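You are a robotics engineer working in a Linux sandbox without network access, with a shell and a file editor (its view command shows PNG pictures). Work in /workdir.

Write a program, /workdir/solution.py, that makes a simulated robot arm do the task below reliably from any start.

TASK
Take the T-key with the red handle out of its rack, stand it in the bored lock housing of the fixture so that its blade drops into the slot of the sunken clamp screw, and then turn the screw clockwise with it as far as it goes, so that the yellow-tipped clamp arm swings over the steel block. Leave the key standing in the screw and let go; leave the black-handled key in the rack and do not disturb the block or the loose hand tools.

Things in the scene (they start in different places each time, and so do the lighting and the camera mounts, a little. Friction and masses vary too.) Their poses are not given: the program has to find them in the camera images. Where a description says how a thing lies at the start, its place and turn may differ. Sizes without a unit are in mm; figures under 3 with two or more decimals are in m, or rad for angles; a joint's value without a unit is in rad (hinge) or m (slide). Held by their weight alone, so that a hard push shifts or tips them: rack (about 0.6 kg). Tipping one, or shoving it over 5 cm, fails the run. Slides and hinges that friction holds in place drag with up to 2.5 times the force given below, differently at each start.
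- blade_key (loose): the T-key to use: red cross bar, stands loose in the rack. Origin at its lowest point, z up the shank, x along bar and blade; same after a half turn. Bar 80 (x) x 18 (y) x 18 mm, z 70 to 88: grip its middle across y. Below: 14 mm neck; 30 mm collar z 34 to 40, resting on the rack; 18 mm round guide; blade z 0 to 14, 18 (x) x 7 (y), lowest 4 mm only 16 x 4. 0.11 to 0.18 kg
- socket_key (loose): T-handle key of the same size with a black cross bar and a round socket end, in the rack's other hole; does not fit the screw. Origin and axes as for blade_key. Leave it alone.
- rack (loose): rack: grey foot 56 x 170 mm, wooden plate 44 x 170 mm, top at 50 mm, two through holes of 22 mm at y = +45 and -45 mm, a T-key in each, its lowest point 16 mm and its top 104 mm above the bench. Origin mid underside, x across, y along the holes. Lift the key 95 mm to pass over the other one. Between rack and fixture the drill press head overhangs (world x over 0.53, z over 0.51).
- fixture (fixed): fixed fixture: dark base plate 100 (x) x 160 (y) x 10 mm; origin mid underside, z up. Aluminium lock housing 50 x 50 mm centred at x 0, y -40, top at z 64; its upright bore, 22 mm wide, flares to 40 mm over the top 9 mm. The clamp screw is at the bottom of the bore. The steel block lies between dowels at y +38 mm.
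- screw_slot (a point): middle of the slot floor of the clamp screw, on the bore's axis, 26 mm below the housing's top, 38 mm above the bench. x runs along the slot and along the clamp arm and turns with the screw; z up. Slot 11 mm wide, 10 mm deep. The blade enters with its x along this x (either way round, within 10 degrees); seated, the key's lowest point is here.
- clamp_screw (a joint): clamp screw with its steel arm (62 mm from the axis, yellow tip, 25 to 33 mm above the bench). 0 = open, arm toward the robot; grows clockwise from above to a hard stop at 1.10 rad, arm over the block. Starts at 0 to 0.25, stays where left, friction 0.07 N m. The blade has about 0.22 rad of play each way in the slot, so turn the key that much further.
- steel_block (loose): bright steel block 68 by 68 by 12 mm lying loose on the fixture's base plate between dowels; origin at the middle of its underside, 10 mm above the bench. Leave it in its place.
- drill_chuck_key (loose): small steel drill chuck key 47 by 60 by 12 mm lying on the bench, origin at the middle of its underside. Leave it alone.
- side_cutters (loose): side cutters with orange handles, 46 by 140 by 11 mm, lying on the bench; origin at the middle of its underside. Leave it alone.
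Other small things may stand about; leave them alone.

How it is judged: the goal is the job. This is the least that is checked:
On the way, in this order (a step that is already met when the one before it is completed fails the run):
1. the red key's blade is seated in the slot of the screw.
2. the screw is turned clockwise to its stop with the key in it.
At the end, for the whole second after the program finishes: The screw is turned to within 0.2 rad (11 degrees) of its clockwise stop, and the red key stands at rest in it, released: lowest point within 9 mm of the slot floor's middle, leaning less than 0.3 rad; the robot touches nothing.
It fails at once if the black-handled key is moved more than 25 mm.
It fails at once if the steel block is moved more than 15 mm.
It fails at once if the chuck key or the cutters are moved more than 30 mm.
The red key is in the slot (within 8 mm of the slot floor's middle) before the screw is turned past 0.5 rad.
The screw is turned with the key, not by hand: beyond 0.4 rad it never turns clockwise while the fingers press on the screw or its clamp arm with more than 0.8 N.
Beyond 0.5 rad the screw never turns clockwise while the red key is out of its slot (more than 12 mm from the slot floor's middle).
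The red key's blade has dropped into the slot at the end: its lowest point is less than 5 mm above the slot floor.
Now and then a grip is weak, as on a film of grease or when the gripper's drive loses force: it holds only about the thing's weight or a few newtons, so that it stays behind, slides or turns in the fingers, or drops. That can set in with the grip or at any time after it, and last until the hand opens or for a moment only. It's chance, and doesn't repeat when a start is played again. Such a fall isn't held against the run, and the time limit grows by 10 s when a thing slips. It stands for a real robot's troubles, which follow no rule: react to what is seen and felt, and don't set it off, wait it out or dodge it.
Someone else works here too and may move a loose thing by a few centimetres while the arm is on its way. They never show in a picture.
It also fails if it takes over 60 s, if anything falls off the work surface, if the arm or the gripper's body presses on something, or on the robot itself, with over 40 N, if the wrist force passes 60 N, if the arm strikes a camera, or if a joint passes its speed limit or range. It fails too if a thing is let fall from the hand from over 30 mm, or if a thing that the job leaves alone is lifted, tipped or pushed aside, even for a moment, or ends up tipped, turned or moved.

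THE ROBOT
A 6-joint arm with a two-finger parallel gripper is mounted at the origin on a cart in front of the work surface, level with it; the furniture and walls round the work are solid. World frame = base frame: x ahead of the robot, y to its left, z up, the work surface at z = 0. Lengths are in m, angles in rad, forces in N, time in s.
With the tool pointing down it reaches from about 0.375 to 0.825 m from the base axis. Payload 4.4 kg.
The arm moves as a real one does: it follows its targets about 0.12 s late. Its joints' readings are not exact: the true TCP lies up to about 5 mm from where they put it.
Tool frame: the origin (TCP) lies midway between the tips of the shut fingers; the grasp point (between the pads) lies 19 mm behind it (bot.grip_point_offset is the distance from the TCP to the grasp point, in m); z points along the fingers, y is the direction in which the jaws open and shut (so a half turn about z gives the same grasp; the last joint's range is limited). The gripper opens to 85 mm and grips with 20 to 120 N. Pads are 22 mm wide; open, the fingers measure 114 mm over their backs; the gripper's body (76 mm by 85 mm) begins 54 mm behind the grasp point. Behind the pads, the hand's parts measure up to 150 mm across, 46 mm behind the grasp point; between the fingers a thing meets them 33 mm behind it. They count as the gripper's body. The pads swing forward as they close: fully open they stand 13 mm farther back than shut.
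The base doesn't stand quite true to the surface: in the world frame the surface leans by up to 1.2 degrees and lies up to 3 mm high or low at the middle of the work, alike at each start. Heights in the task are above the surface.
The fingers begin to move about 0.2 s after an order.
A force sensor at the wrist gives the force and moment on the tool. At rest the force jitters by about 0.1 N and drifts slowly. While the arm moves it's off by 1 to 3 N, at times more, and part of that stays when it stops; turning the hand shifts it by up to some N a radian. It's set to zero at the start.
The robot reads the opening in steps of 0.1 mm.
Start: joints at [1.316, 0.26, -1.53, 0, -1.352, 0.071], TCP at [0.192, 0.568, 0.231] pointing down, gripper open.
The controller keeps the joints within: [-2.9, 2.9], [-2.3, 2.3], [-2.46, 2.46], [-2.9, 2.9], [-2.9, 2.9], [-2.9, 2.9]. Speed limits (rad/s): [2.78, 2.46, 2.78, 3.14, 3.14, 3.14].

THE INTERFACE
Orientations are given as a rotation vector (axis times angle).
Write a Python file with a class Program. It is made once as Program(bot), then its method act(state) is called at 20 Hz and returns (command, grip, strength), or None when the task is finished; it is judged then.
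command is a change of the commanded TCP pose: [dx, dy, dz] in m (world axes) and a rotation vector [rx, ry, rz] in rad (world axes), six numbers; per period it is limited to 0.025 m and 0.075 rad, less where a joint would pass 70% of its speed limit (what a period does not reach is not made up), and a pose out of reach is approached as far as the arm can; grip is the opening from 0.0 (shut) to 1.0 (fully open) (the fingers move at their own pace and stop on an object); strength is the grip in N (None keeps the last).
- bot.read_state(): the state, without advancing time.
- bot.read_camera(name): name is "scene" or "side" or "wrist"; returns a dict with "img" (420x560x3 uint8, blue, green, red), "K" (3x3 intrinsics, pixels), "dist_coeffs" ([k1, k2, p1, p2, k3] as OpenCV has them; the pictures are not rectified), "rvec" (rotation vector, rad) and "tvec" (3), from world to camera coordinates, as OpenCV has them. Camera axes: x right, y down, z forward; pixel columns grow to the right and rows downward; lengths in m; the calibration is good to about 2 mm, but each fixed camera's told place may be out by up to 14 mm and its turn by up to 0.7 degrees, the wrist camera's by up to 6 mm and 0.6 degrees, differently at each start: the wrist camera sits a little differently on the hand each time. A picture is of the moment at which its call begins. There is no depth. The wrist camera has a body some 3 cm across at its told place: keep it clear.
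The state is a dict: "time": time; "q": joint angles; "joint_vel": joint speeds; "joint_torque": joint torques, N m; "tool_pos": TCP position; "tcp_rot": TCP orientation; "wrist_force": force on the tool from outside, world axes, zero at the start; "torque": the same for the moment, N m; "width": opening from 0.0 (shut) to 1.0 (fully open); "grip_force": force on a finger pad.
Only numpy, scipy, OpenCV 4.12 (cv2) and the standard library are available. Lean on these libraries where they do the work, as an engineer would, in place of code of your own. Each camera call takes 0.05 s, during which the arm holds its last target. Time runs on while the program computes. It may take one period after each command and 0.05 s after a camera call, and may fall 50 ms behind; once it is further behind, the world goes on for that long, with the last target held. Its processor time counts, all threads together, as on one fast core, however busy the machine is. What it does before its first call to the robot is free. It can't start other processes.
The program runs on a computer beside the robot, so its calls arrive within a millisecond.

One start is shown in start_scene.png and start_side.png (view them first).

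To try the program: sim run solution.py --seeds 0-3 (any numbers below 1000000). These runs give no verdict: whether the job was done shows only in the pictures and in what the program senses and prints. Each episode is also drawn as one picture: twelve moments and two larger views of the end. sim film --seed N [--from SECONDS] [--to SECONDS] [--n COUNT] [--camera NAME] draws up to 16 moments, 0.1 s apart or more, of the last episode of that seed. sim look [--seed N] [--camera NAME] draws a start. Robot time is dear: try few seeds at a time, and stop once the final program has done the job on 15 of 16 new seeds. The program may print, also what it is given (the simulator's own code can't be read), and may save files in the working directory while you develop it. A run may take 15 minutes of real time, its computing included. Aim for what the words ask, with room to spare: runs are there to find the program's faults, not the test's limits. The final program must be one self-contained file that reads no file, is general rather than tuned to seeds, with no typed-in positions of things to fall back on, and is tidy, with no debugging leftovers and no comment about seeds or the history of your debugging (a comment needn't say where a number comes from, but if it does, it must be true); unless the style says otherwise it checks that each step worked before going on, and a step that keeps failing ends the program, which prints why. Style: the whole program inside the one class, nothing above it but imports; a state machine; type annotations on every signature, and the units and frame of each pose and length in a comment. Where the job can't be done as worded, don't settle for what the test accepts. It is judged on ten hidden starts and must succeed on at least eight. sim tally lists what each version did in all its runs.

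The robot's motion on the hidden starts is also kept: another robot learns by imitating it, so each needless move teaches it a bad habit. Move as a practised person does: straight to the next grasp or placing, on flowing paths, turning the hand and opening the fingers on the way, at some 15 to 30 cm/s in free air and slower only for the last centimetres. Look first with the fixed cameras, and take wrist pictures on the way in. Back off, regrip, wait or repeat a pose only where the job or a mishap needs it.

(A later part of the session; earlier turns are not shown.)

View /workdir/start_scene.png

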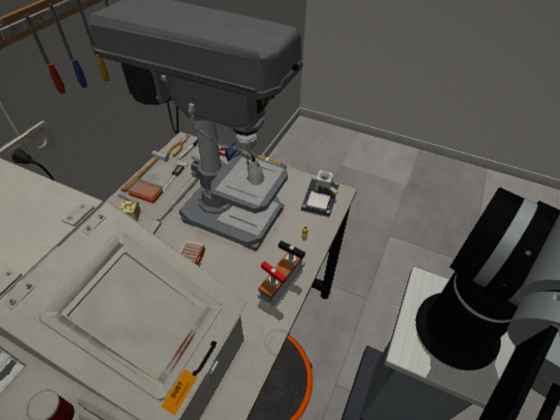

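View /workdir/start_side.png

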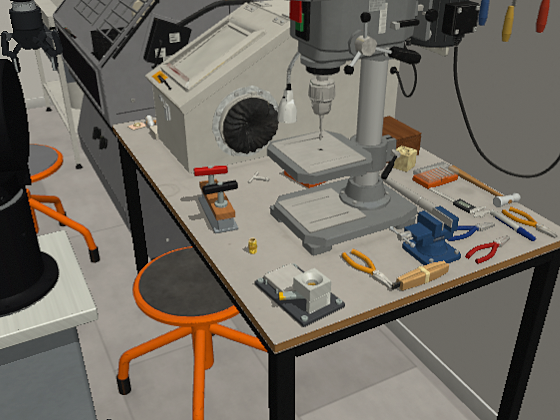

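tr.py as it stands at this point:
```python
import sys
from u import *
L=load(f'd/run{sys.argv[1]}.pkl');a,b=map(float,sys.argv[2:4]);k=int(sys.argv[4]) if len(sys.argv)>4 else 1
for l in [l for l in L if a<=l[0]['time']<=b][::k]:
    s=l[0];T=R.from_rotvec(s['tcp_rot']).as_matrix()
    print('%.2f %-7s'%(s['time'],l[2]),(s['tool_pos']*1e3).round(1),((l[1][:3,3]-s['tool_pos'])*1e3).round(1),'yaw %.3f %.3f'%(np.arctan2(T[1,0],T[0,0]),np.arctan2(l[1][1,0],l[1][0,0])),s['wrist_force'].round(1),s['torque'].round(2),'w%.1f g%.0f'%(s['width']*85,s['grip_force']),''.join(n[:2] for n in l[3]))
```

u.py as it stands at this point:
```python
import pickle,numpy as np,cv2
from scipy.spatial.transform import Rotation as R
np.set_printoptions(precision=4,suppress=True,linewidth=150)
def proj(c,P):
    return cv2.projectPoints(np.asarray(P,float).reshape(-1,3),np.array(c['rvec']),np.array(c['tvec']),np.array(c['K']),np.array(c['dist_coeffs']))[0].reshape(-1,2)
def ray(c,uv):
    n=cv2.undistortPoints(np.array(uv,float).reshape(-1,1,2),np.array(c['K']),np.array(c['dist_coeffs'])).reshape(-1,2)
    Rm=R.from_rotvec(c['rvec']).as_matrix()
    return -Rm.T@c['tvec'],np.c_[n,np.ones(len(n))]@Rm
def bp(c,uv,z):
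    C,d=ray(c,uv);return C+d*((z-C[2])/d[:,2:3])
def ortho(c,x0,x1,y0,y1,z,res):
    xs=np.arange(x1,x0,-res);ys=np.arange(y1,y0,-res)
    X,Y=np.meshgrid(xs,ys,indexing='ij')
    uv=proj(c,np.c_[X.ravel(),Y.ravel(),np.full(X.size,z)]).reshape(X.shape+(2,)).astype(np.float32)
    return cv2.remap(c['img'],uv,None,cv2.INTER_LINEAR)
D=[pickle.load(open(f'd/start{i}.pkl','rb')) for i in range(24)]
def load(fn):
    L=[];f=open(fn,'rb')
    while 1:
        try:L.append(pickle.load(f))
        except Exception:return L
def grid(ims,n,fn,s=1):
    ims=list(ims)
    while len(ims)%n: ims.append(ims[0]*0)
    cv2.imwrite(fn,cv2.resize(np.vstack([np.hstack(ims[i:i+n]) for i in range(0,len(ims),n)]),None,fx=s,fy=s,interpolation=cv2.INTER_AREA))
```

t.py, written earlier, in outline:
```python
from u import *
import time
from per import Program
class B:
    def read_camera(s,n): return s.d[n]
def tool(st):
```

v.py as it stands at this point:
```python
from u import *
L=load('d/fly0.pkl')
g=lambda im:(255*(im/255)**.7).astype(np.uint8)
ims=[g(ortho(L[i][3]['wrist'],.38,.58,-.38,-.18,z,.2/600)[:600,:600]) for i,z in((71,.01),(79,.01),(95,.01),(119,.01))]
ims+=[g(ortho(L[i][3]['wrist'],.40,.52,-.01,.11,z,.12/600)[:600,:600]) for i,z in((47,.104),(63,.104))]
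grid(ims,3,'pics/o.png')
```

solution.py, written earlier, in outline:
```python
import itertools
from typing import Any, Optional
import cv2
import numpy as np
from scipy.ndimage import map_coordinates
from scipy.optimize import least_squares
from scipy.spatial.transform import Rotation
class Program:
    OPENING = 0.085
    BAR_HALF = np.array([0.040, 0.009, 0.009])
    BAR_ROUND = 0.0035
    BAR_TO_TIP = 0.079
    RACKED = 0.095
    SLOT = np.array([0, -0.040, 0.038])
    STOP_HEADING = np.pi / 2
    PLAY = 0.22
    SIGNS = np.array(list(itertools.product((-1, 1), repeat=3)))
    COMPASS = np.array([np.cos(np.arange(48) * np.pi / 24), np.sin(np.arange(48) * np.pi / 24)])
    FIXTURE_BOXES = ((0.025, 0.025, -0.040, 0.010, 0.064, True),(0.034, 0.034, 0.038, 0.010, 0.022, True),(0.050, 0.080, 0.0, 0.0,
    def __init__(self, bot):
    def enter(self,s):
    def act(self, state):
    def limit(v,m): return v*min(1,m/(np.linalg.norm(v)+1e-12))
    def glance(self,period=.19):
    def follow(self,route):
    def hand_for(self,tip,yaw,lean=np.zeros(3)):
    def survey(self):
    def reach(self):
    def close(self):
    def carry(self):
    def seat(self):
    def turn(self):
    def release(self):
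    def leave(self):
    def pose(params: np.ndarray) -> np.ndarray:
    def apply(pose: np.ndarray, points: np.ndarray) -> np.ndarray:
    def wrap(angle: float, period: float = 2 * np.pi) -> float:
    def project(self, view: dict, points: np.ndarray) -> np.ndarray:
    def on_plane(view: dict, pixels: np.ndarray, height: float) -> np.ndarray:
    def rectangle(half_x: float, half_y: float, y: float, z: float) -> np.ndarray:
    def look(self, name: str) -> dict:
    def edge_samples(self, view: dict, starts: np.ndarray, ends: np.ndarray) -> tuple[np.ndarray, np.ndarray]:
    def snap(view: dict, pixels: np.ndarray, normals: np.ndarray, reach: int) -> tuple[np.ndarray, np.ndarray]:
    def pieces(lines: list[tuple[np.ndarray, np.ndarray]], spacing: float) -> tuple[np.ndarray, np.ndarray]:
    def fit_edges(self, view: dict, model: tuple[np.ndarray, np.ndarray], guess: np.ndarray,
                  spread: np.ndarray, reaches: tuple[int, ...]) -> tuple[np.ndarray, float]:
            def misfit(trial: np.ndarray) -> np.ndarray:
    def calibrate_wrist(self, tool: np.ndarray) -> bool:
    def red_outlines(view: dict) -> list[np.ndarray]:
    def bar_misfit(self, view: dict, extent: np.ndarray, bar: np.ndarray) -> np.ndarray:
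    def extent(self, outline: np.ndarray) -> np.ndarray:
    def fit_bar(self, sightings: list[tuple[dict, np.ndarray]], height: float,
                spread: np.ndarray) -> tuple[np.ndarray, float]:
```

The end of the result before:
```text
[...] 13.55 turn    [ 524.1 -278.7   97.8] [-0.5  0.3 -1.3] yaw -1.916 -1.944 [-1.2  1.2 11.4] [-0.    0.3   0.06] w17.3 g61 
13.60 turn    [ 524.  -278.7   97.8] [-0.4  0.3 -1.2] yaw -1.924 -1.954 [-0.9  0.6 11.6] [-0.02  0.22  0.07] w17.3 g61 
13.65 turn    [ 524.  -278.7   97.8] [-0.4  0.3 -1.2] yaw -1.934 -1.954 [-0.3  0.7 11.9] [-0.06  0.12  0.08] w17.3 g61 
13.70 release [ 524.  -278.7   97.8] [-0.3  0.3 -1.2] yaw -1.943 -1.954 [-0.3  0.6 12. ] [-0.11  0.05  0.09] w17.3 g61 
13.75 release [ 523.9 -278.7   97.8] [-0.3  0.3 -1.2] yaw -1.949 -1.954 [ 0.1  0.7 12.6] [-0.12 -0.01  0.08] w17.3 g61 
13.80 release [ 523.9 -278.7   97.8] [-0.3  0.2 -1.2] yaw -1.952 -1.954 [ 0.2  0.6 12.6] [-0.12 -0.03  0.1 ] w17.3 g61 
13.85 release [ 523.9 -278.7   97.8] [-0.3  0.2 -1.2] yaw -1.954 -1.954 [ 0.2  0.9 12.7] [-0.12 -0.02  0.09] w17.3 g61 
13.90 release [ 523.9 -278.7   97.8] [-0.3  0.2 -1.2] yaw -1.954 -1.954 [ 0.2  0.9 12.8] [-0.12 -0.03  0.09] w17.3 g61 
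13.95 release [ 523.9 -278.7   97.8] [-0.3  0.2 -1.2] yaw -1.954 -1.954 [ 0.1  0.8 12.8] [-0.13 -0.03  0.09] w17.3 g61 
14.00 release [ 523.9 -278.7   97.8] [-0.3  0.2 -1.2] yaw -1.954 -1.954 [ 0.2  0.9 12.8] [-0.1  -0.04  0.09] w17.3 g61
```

```bash
cd /workdir; python3 tr.py 1 15.1 16; python3 tr.py 2 9.1 14.2 2; cat > v.py <<'E'
from u import *
g=lambda im:(255*(im/255)**.7).astype(np.uint8)
L=load('d/run2.pkl');W=[l for l in L if 'wrist' in l[3]]
ims=[g(min(W,key=lambda l:abs(l[0]['time']-t))[3]['wrist']['img']) for t in(3.4,4.05,5,6.3,7.4,12.8,15)]
ims+=[g(cv2.resize(L[-1][3]['scene']['img'][140:215,270:370],(560,420),interpolation=cv2.INTER_CUBIC)),g(cv2.resize(L[-1][3]['side']['img'][210:330,220:380],(560,420),interpolation=cv2.INTER_CUBIC))]
grid(ims,3,'pics/o.png')
from t import B,tool
from solution import Program
for n in(1,2):
  L=load(f'd/run{n}.pkl');p=Program(B())
  for l in [l for l in L if 'wrist' in l[3] and l[0]['time']>3][::2]+[L[-1]][:n-1]:
    p.bot.d=l[3];p.mount=l[5];v=p.look('wrist');T=tool(l[0]);o=p.red_outlines(v)[0];e=p.extent(o)
    from scipy.optimize import least_squares
    F=p.pose(np.r_[0,0,0,0,0,np.pi]);g0=np.r_[0,0,.028,0,0,0]
    r=least_squares(lambda x:np.r_[p.bar_misfit(v,e,T@F@p.pose(x)),(x-g0)/[1,1,1,1,1,.005]],g0,x_scale=[.01]*3+[.1]*3)
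    print(n,'%.2f'%l[0]['time'],l[2],(r.x*1e3).round(1),np.std(r.fun).round(2),e[[0,12,24,36]])
E
python3 v.py
```

View /workdir/pics/o.png

```text
15.10 leave   [ 522.8 -277.8   97.7] [ 0.8 -0.7 15.7] yaw -1.954 -1.954 [ 0.  -0.1  0.4] [-0.   -0.07 -0.02] w51.1 g0 
15.15 leave   [ 520.7 -276.7   98.2] [ 3.  -1.8 19.6] yaw -1.954 -1.954 [-0.5  0.3 -0.7] [ 0.02 -0.01 -0.01] w51.1 g0 
15.20 leave   [ 519.4 -276.2  100.5] [ 4.3 -2.3 20.9] yaw -1.953 -1.954 [-0.6  0.5 -1.8] [0.03 0.   0.  ] w51.1 g0 
15.25 leave   [ 519.5 -276.2  104.9] [ 4.2 -2.3 19.2] yaw -1.953 -1.954 [-0.5  0.9 -1.3] [ 0.03  0.01 -0.  ] w51.1 g0 
15.30 leave   [ 520.6 -276.7  110.8] [ 3.  -1.7 14.6] yaw -1.953 -1.954 [-0.6  1.4 -1. ] [ 0.03 -0.01  0.01] w51.1 g0 
9.12 seat    [ 484.3 -322.8   94. ] [-1.1  0.  -3.1] yaw -0.640 -0.640 [ 0.1 -0.5 -1.2] [0.01 0.01 0.01] w17.3 g59 
9.22 seat    [ 483.6 -322.5   92.5] [-0.4 -0.2  0. ] yaw -0.640 -0.640 [-0.1  0.1  2.4] [ 0.11 -0.02  0.01] w17.3 g59 
9.38 turn    [ 483.6 -322.7   92.1] [-0.4  0.   0.9] yaw -0.640 -0.720 [ 0.3  2.9 29.6] [ 0.7  -0.21  0.02] w17.3 g62 
9.47 turn    [ 483.6 -322.7   92.1] [-0.4  0.1  1.4] yaw -0.684 -0.800 [ 0.3  0.6 28.9] [ 0.1  -0.1   0.04] w17.3 g62 
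9.57 turn    [ 483.6 -322.8   92.1] [-0.4  0.1  2. ] yaw -0.757 -0.880 [ 2.   0.9 28.4] [ 0.31 -0.57  0.06] w17.3 g62 
9.68 turn    [ 483.7 -322.6   92.1] [-0.4  0.1  2.5] yaw -0.835 -0.960 [ 5.7  3.4 27.9] [ 0.7  -1.4   0.12] w17.3 g62 
9.78 turn    [ 484.  -322.2   92.1] [-0.5 -0.3  3. ] yaw -0.914 -1.040 [ 7.1  2.9 26.5] [ 0.74 -1.88  0.14] w17.3 g62 wr
9.93 turn    [ 484.2 -321.9   92.2] [-0.6 -0.5  3.5] yaw -1.005 -1.120 [ 7.   0.9 25.5] [ 0.32 -1.94  0.17] w17.3 g62 
10.03 turn    [ 484.3 -321.9   92.2] [-0.5 -0.6  4. ] yaw -1.076 -1.200 [ 7.9  1.7 26. ] [ 0.17 -2.1   0.17] w17.3 g62 
10.12 turn    [ 484.3 -321.9   92.2] [-0.3 -0.5  4.4] yaw -1.154 -1.280 [10.   0.7 22.6] [ 0.22 -2.44  0.19] w17.3 g61 
10.22 turn    [ 484.4 -321.9   92.2] [-0.2 -0.6  4.8] yaw -1.234 -1.360 [10.2 -0.3 21.6] [-0.03 -2.55  0.19] w17.3 g61 
10.38 turn    [ 484.4 -321.8   92.2] [-0.1 -0.6  5.2] yaw -1.339 -1.440 [10.6 -1.4 19.6] [-0.34 -2.74  0.17] w17.3 g61 
10.47 turn    [ 484.5 -321.8   92.2] [ 0.1 -0.7  5.5] yaw -1.399 -1.520 [11.1 -1.8 18.2] [-0.48 -2.89  0.18] w17.3 g61 
10.57 turn    [ 484.5 -321.8   92.3] [ 0.3 -0.7  5.8] yaw -1.475 -1.600 [12.2 -2.4 17. ] [-0.68 -3.01  0.2 ] w17.3 g61 
10.68 turn    [ 484.5 -321.8   92.3] [ 0.6 -0.8  6.1] yaw -1.554 -1.680 [13.4 -2.7 15.9] [-0.94 -3.15  0.19] w17.3 g61 
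10.78 turn    [ 484.6 -321.8   92.4] [ 0.7 -0.8  6.2] yaw -1.634 -1.749 [13.5 -5.1  7.3] [-1.23 -3.18  0.19] w17.3 g60 wr
10.93 turn    [ 484.6 -321.7   92.7] [ 1.  -1.1  5.8] yaw -1.720 -1.799 [13.8 -5.8 -1.9] [-1.23 -3.31  0.19] w17.3 g59 
11.03 turn    [ 484.7 -321.7   92.8] [ 1.2 -1.2  5.6] yaw -1.770 -1.834 [12.7 -5.8 -3.6] [-1.22 -3.11  0.18] w17.3 g59 
11.12 turn    [ 484.9 -321.7   93.1] [ 1.2 -1.2  5.2] yaw -1.812 -1.860 [11.6 -4.5 -4.3] [-1.04 -2.86  0.18] w17.3 g59 
11.22 turn    [ 485.1 -321.7   93.4] [ 1.3 -1.3  4.8] yaw -1.844 -1.881 [10.6 -4.3 -4.3] [-0.91 -2.56  0.16] w17.3 g59 
11.38 turn    [ 485.3 -321.8   93.7] [ 1.2 -1.3  4.4] yaw -1.874 -1.901 [ 8.9 -4.3 -4.3] [-0.85 -2.19  0.17] w17.3 g59 
11.47 turn    [ 485.4 -321.9   93.9] [ 1.3 -1.3  4.1] yaw -1.890 -1.921 [ 8.2 -3.9 -4. ] [-0.82 -2.07  0.15] w17.3 g59 
11.57 turn    [ 485.5 -321.9   94. ] [ 1.3 -1.3  3.8] yaw -1.909 -1.941 [ 7.6 -3.8 -4.9] [-0.8  -1.84  0.16] w17.3 g59 
11.68 turn    [ 485.7 -322.    94.2] [ 1.3 -1.3  3.5] yaw -1.929 -1.961 [ 6.3 -3.8 -5.2] [-0.78 -1.62  0.16] w17.3 g59 
11.78 turn    [ 485.8 -322.1   94.3] [ 1.3 -1.3  3.3] yaw -1.949 -1.981 [ 6.2 -3.3 -2. ] [-0.74 -1.43  0.16] w17.3 g59 wr
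11.93 turn    [ 486.  -322.2   94.2] [ 1.3 -1.2  3.5] yaw -1.972 -2.001 [ 5.1 -2.8  2.6] [-0.64 -1.21  0.14] w17.3 g60 
12.03 turn    [ 486.  -322.2   94.2] [ 1.3 -1.2  3.5] yaw -1.989 -2.021 [ 4.8 -2.8  2.4] [-0.64 -1.12  0.15] w17.3 g60 
12.12 turn    [ 486.1 -322.2   94.2] [ 1.4 -1.3  3.5] yaw -2.009 -2.041 [ 4.6 -2.8  1.3] [-0.65 -1.08  0.15] w17.3 g60 
12.22 turn    [ 486.1 -322.3   94.2] [ 1.4 -1.3  3.5] yaw -2.029 -2.061 [ 4.7 -3.2  1.6] [-0.67 -1.03  0.15] w17.3 g60 
12.38 turn    [ 486.2 -322.3   94.2] [ 1.4 -1.3  3.6] yaw -2.055 -2.081 [ 4.  -3.1  1.9] [-0.74 -0.92  0.2 ] w17.3 g60 
12.47 turn    [ 486.2 -322.4   94.2] [ 1.4 -1.3  3.6] yaw -2.070 -2.101 [ 4.  -3.4  1.2] [-0.73 -0.98  0.27] w17.3 g60 
12.57 turn    [ 486.2 -322.6   94.2] [ 1.6 -1.1  3.5] yaw -2.088 -2.121 [ 4.6 -2.7  1. ] [-0.61 -1.05  0.32] w17.3 g60 
12.68 turn    [ 486.3 -322.7   94.2] [ 1.6 -1.1  3.5] yaw -2.108 -2.141 [ 3.7 -3.4  1.3] [-0.74 -0.95  0.37] w17.3 g59 
12.78 turn    [ 486.4 -322.7   94.2] [ 1.6 -1.1  3.6] yaw -2.128 -2.161 [ 3.7 -3.3  1.4] [-0.84 -0.83  0.41] w17.3 g60 wr
12.93 turn    [ 486.4 -322.8   94.2] [ 1.5 -1.1  3.6] yaw -2.150 -2.181 [ 2.6 -4.4  1.7] [-0.98 -0.72  0.51] w17.3 g60 
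13.03 release [ 486.5 -322.8   94.2] [ 1.5 -1.1  3.6] yaw -2.168 -2.181 [ 2.4 -4.6  1.2] [-1.11 -0.63  0.53] w17.3 g60 
13.12 release [ 486.6 -322.9   94.1] [ 1.4 -1.1  3.6] yaw -2.176 -2.181 [ 2.2 -4.6  1.9] [-1.1  -0.53  0.53] w17.3 g60 
13.22 release [ 486.6 -322.9   94.1] [ 1.4 -1.1  3.6] yaw -2.178 -2.181 [ 2.  -4.8  1.8] [-1.1  -0.51  0.54] w17.3 g60 
13.32 release [ 486.6 -322.9   94.1] [ 1.4 -1.1  3.6] yaw -2.178 -2.181 [ 2.  -4.8  1.8] [-1.12 -0.52  0.53] w17.3 g60 
13.43 release [ 486.6 -322.9   94.1] [ 1.4 -1.1  3.6] yaw -2.178 -2.181 [ 2.  -4.8  1.8] [-1.12 -0.5   0.54] w17.3 g60 
13.53 release [ 486.6 -322.9   94.1] [ 1.4 -1.   3.6] yaw -2.178 -2.181 [ 2.  -4.8  1.8] [-1.1  -0.5   0.54] w17.3 g60 
13.62 release [ 486.  -322.5   94.1] [ 2.  -1.4  3.6] yaw -2.181 -2.181 [-0.  -0.6  0.4] [-0.    0.    0.01] w23.1 g0 
13.72 release [ 485.4 -322.2   94.6] [ 2.6 -1.7  3.2] yaw -2.181 -2.181 [-0.2  0.  -0.4] [ 0.03  0.01 -0.  ] w37.9 g0 
13.82 release [ 486.8 -323.    96.3] [ 1.2 -1.   1.4] yaw -2.181 -2.181 [ 0.2 -0.6 -0.2] [0.   0.01 0.  ] w50.6 g0 
13.93 release [ 488.  -323.6   97.7] [-0.  -0.3  0. ] yaw -2.181 -2.181 [ 0.3 -0.   0.1] [ 0.   -0.   -0.02] w51.1 g0 
14.03 release [ 488.2 -323.8   98.1] [-0.2 -0.2 -0.4] yaw -2.181 -2.181 [-0.  -0.1 -0.3] [-0.   -0.    0.02] w51.1 g0 
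14.12 release [ 488.  -323.7   98.1] [-0.  -0.3 -0.4] yaw -2.181 -2.181 [ 0.1 -0.  -0.4] [ 0.    0.   -0.01] w51.1 g0 
1 3.10 reach [  3.3  -0.9   3.6  -4.  -38.   -1.6] 0.51 [ 265.2  353.2 -217.8 -186.8]
1 4.05 carry [  -0.3    2.9   22.1  -74.5 -140.2    1.2] 1.91 [ 260.2  386.2 -204.8 -208.8]
1 4.45 carry [   2.1    2.4   26.1  -75.1 -183.5    1.5] 1.98 [ 259.2  386.2 -202.8 -206.8]
1 4.85 carry [   1.5    2.5   24.5  -76.9 -156.2    2.2] 1.88 [ 260.2  386.2 -203.8 -205.8]
1 5.25 carry [   1.1    2.8   23.6  -74.  -139.2    2.8] 1.96 [ 259.2  386.2 -204.8 -206.8]
1 5.65 carry [  -1.3    3.3   20.   -71.5 -105.6    0.9] 1.79 [ 259.2  386.2 -204.8 -208.8]
1 6.05 carry [ -1.7   3.5  19.1 -71.  -89.1   1.9] 1.75 [ 259.2  386.2 -205.8 -208.8]
1 6.45 carry [ -1.7   3.5  19.  -69.8 -86.6   1.7] 1.75 [ 259.2  386.2 -205.8 -208.8]
1 6.85 carry [ -1.5   3.4  19.4 -71.8 -95.9   1.5] 1.79 [ 259.2  386.2 -205.8 -208.8]
1 7.25 carry [ -1.9   3.5  18.5 -69.4 -86.1   0.9] 1.88 [ 259.2  386.2 -205.8 -208.8]
1 7.65 carry [  -1.3    3.3   20.1  -68.6 -112.1    1.2] 1.82 [ 259.2  386.2 -204.8 -208.8]
1 9.90 turn [  -1.2    3.3   20.2  -68.5 -114.6    1.3] 1.81 [ 259.2  386.2 -204.8 -208.8]
1 10.90 turn [ -1.7   3.4  19.  -63.5 -98.1   1.1] 1.85 [ 259.2  386.2 -204.8 -208.8]
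1 11.90 turn [  -1.4    3.3   19.6  -65.2 -105.3    1. ] 1.81 [ 259.2  386.2 -204.8 -208.8]
1 12.90 turn [  -1.1    3.2   20.3  -67.5 -116.8    1. ] 1.79 [ 259.2  386.2 -204.8 -208.8]
2 3.02 reach [  5.2  -7.9 -34.9 -13.   82.3  -0.3] 0.31 [ 289.2  310.2 -254.8 -171.8]
2 4.03 close [   0.7    1.7   25.7  -46.2 -151.9    4.5] 1.15 [ 273.2  388.2 -219.8 -212.8]
2 4.42 carry [   1.1    1.5   26.5  -49.4 -163.3    4.1] 1.14 [ 272.2  388.2 -219.8 -212.8]
2 4.83 carry [   1.1    1.6   26.4  -49.8 -161.4    3.6] 1.19 [ 273.2  388.2 -219.8 -210.8]
2 5.22 carry [ -0.4   2.2  22.7 -41.2 -99.2   3.1] 1.04 [ 271.2  388.2 -219.8 -210.8]
2 5.62 carry [  -0.7    2.1   22.7  -42.9 -107.     3.5] 1.06 [ 271.2  388.2 -219.8 -212.8]
2 6.03 carry [  -0.9    2.1   22.3  -43.5 -100.4    3.7] 1.04 [ 271.2  388.2 -220.8 -212.8]
2 6.42 carry [ -1.    2.1  22.1 -43.3 -97.3   3.5] 1.04 [ 271.2  388.2 -220.8 -212.8]
2 6.83 carry [  -0.9    2.1   22.4  -43.5 -101.     3.8] 1.06 [ 271.2  388.2 -220.8 -212.8]
2 7.22 carry [  -0.7    2.    22.8  -42.9 -112.2    3.6] 1.11 [ 271.2  388.2 -219.8 -212.8]
2 9.28 turn [  -0.6    2.1   22.7  -42.5 -104.1    4. ] 1.04 [ 271.2  388.2 -220.8 -212.8]
2 10.28 turn [  -0.5    2.1   23.1  -39.8 -113.     3.7] 1.1 [ 271.2  388.2 -219.8 -212.8]
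2 11.28 turn [  -0.6    2.    22.8  -36.4 -107.6    3.4] 0.99 [ 271.2  388.2 -219.8 -212.8]
2 12.28 turn [  -0.5    1.9   23.1  -37.7 -112.9    3.4] 1.01 [ 271.2  388.2 -219.8 -212.8]
2 14.68 leave [ -1.4  -0.5  -5.4 261.3  14.7   0.3] 0.47 [ 290.2  351.2 -214.8 -195.8]
2 14.68 leave [ -1.4  -0.5  -5.4 261.3  14.7   0.3] 0.47 [ 290.2  351.2 -214.8 -195.8]
```

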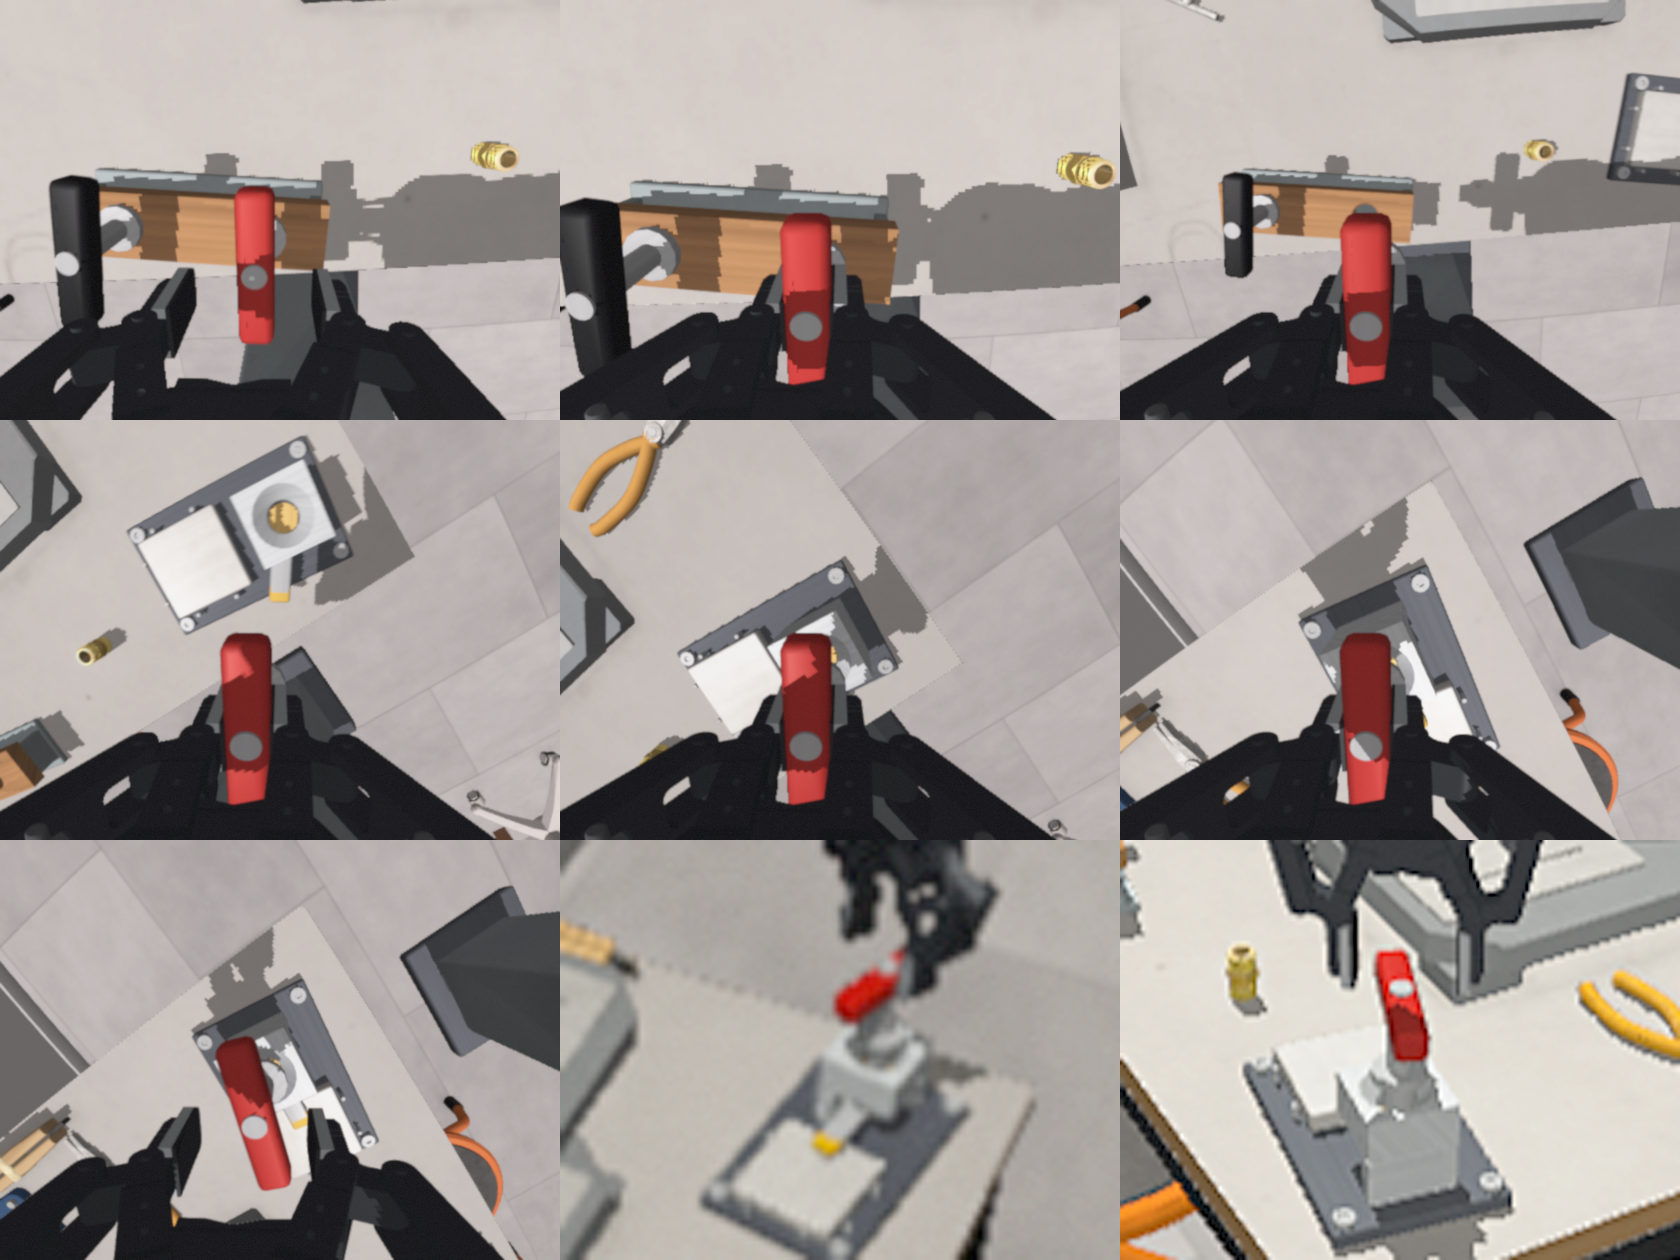

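```bash
cd /workdir; cat > he.py <<'E'
import sys
from u import *
from t import B,tool
from solution import Program
for n in sys.argv[1:]:
  L=load(f'd/run{n}.pkl');p=Program(B());A=[];b=[]
  for l in [l for l in L if 'wrist' in l[3] and l[0]['time']>6.2]:
    p.bot.d=l[3];p.mount=l[5];v=p.look('wrist');T=tool(l[0]);y=L[-1][7].copy();y[4:]=[.012,-.017]
    y,sh=p.fit_edges(v,p.fixture_edges(v,y,.004),y,np.array([.01,.01,.005,.1,.0003,.0003]),(5,2))
    print(n,'%.2f'%l[0]['time'],l[2],T[:3,3],round(np.arctan2(T[1,0],T[0,0]),2),p.apply(p.pose(y),p.SLOT),y[3:],round(sh,2))
E
python3 he.py 1 2
```

```text
1 6.25 carry [ 0.4178 -0.2598  0.141 ] -0.44 [ 0.5218 -0.2796  0.0411] [ 0.2401  0.0252 -0.0121] 0.66
1 6.45 carry [ 0.4202 -0.2859  0.1351] -0.46 [ 0.5213 -0.2793  0.041 ] [ 0.2391  0.012  -0.0172] 0.63
1 6.65 carry [ 0.4391 -0.288   0.1329] -0.47 [ 0.5214 -0.2793  0.0407] [ 0.2401  0.012  -0.0174] 0.65
1 6.85 carry [ 0.4654 -0.2848  0.131 ] -0.47 [ 0.5215 -0.2794  0.0404] [ 0.2411  0.0121 -0.0175] 0.74
1 7.05 carry [ 0.4889 -0.2812  0.1273] -0.47 [ 0.5214 -0.2797  0.0404] [ 0.2414  0.012  -0.0172] 0.62
1 7.25 carry [ 0.5087 -0.2794  0.1263] -0.48 [ 0.5214 -0.2799  0.0406] [ 0.2412  0.012  -0.0171] 0.53
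1 7.45 carry [ 0.5159 -0.2783  0.1224] -0.48 [ 0.5213 -0.28    0.0409] [ 0.242   0.0119 -0.017 ] 0.51
1 7.65 carry [ 0.5159 -0.2791  0.1155] -0.48 [ 0.5213 -0.28    0.041 ] [ 0.2418  0.012  -0.017 ] 0.48
1 9.40 turn [ 0.5199 -0.2793  0.0915] -0.47 [ 0.5214 -0.2803  0.0419] [ 0.2408  0.0119 -0.017 ] 0.37
1 9.90 turn [ 0.5209 -0.2793  0.0919] -0.74 [ 0.5216 -0.2799  0.0416] [ 0.2407  0.012  -0.017 ] 0.49
1 10.40 turn [ 0.521  -0.2783  0.0922] -1.1 [ 0.522  -0.2797  0.0415] [ 0.2395  0.012  -0.017 ] 0.49
1 10.90 turn [ 0.5214 -0.2778  0.0923] -1.42 [ 0.5224 -0.2798  0.0416] [ 0.2417  0.0121 -0.017 ] 0.54
1 11.40 turn [ 0.5222 -0.2779  0.0934] -1.53 [ 0.5225 -0.2799  0.0416] [ 0.2405  0.0121 -0.017 ] 0.37
1 11.90 turn [ 0.5228 -0.2781  0.0941] -1.62 [ 0.5226 -0.28    0.0415] [ 0.2403  0.0121 -0.017 ] 0.39
1 12.40 turn [ 0.5235 -0.2785  0.0966] -1.71 [ 0.5227 -0.2802  0.0424] [ 0.2389  0.0121 -0.017 ] 0.44
1 12.90 turn [ 0.5237 -0.2784  0.0965] -1.8 [ 0.5227 -0.2803  0.0421] [ 0.2378  0.012  -0.017 ] 0.43
1 13.40 turn [ 0.5242 -0.2785  0.0976] -1.89 [ 0.5228 -0.2804  0.0427] [ 0.2366  0.0121 -0.017 ] 0.48
2 6.22 carry [ 0.4182 -0.262   0.1421] -0.59 [ 0.4838 -0.3241  0.0416] [-0.1384  0.0121 -0.017 ] 0.73
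2 6.42 carry [ 0.4205 -0.2875  0.1367] -0.62 [ 0.4843 -0.3234  0.0418] [-0.1372  0.0121 -0.0168] 0.78
2 6.62 carry [ 0.4424 -0.2997  0.1339] -0.63 [ 0.4846 -0.3224  0.0412] [-0.1372  0.012  -0.0171] 0.56
2 6.83 carry [ 0.4626 -0.311   0.1296] -0.63 [ 0.4841 -0.3228  0.042 ] [-0.1408  0.0117 -0.0235] 0.64
2 7.03 carry [ 0.4791 -0.3211  0.1283] -0.64 [ 0.4841 -0.3233  0.0419] [-0.138   0.0119 -0.0171] 0.52
2 7.22 carry [ 0.4828 -0.3235  0.125 ] -0.64 [ 0.4839 -0.3232  0.042 ] [-0.1377  0.0119 -0.0171] 0.51
2 7.42 carry [ 0.4831 -0.3237  0.1209] -0.65 [ 0.4839 -0.3232  0.0418] [-0.1382  0.0118 -0.0171] 0.51
2 9.28 turn [ 0.4836 -0.3227  0.0922] -0.64 [ 0.484  -0.3232  0.0424] [-0.1373  0.012  -0.0171] 0.5
2 9.78 turn [ 0.484  -0.3222  0.0921] -0.91 [ 0.4842 -0.3229  0.0438] [-0.1393  0.012  -0.017 ] 0.45
2 10.28 turn [ 0.4844 -0.3218  0.0922] -1.27 [ 0.4844 -0.3224  0.0422] [-0.1411  0.012  -0.017 ] 0.57
2 10.78 turn [ 0.4846 -0.3218  0.0924] -1.63 [ 0.4846 -0.3222  0.0424] [-0.1402  0.012  -0.017 ] 0.47
2 11.28 turn [ 0.4852 -0.3218  0.0935] -1.86 [ 0.4848 -0.3223  0.0423] [-0.1389  0.012  -0.017 ] 0.48
2 11.78 turn [ 0.4858 -0.3221  0.0943] -1.95 [ 0.485  -0.3224  0.0426] [-0.1391  0.0122 -0.017 ] 0.46
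2 12.28 turn [ 0.4861 -0.3223  0.0942] -2.04 [ 0.4849 -0.3224  0.0422] [-0.1378  0.0121 -0.017 ] 0.4
2 12.78 turn [ 0.4864 -0.3227  0.0942] -2.13 [ 0.485  -0.3225  0.0427] [-0.1378  0.0121 -0.017 ] 0.41
2 14.68 leave [ 0.4887 -0.3241  0.1246] -2.18 [ 0.4848 -0.3225  0.0427] [-0.1375  0.012  -0.017 ] 0.44
```

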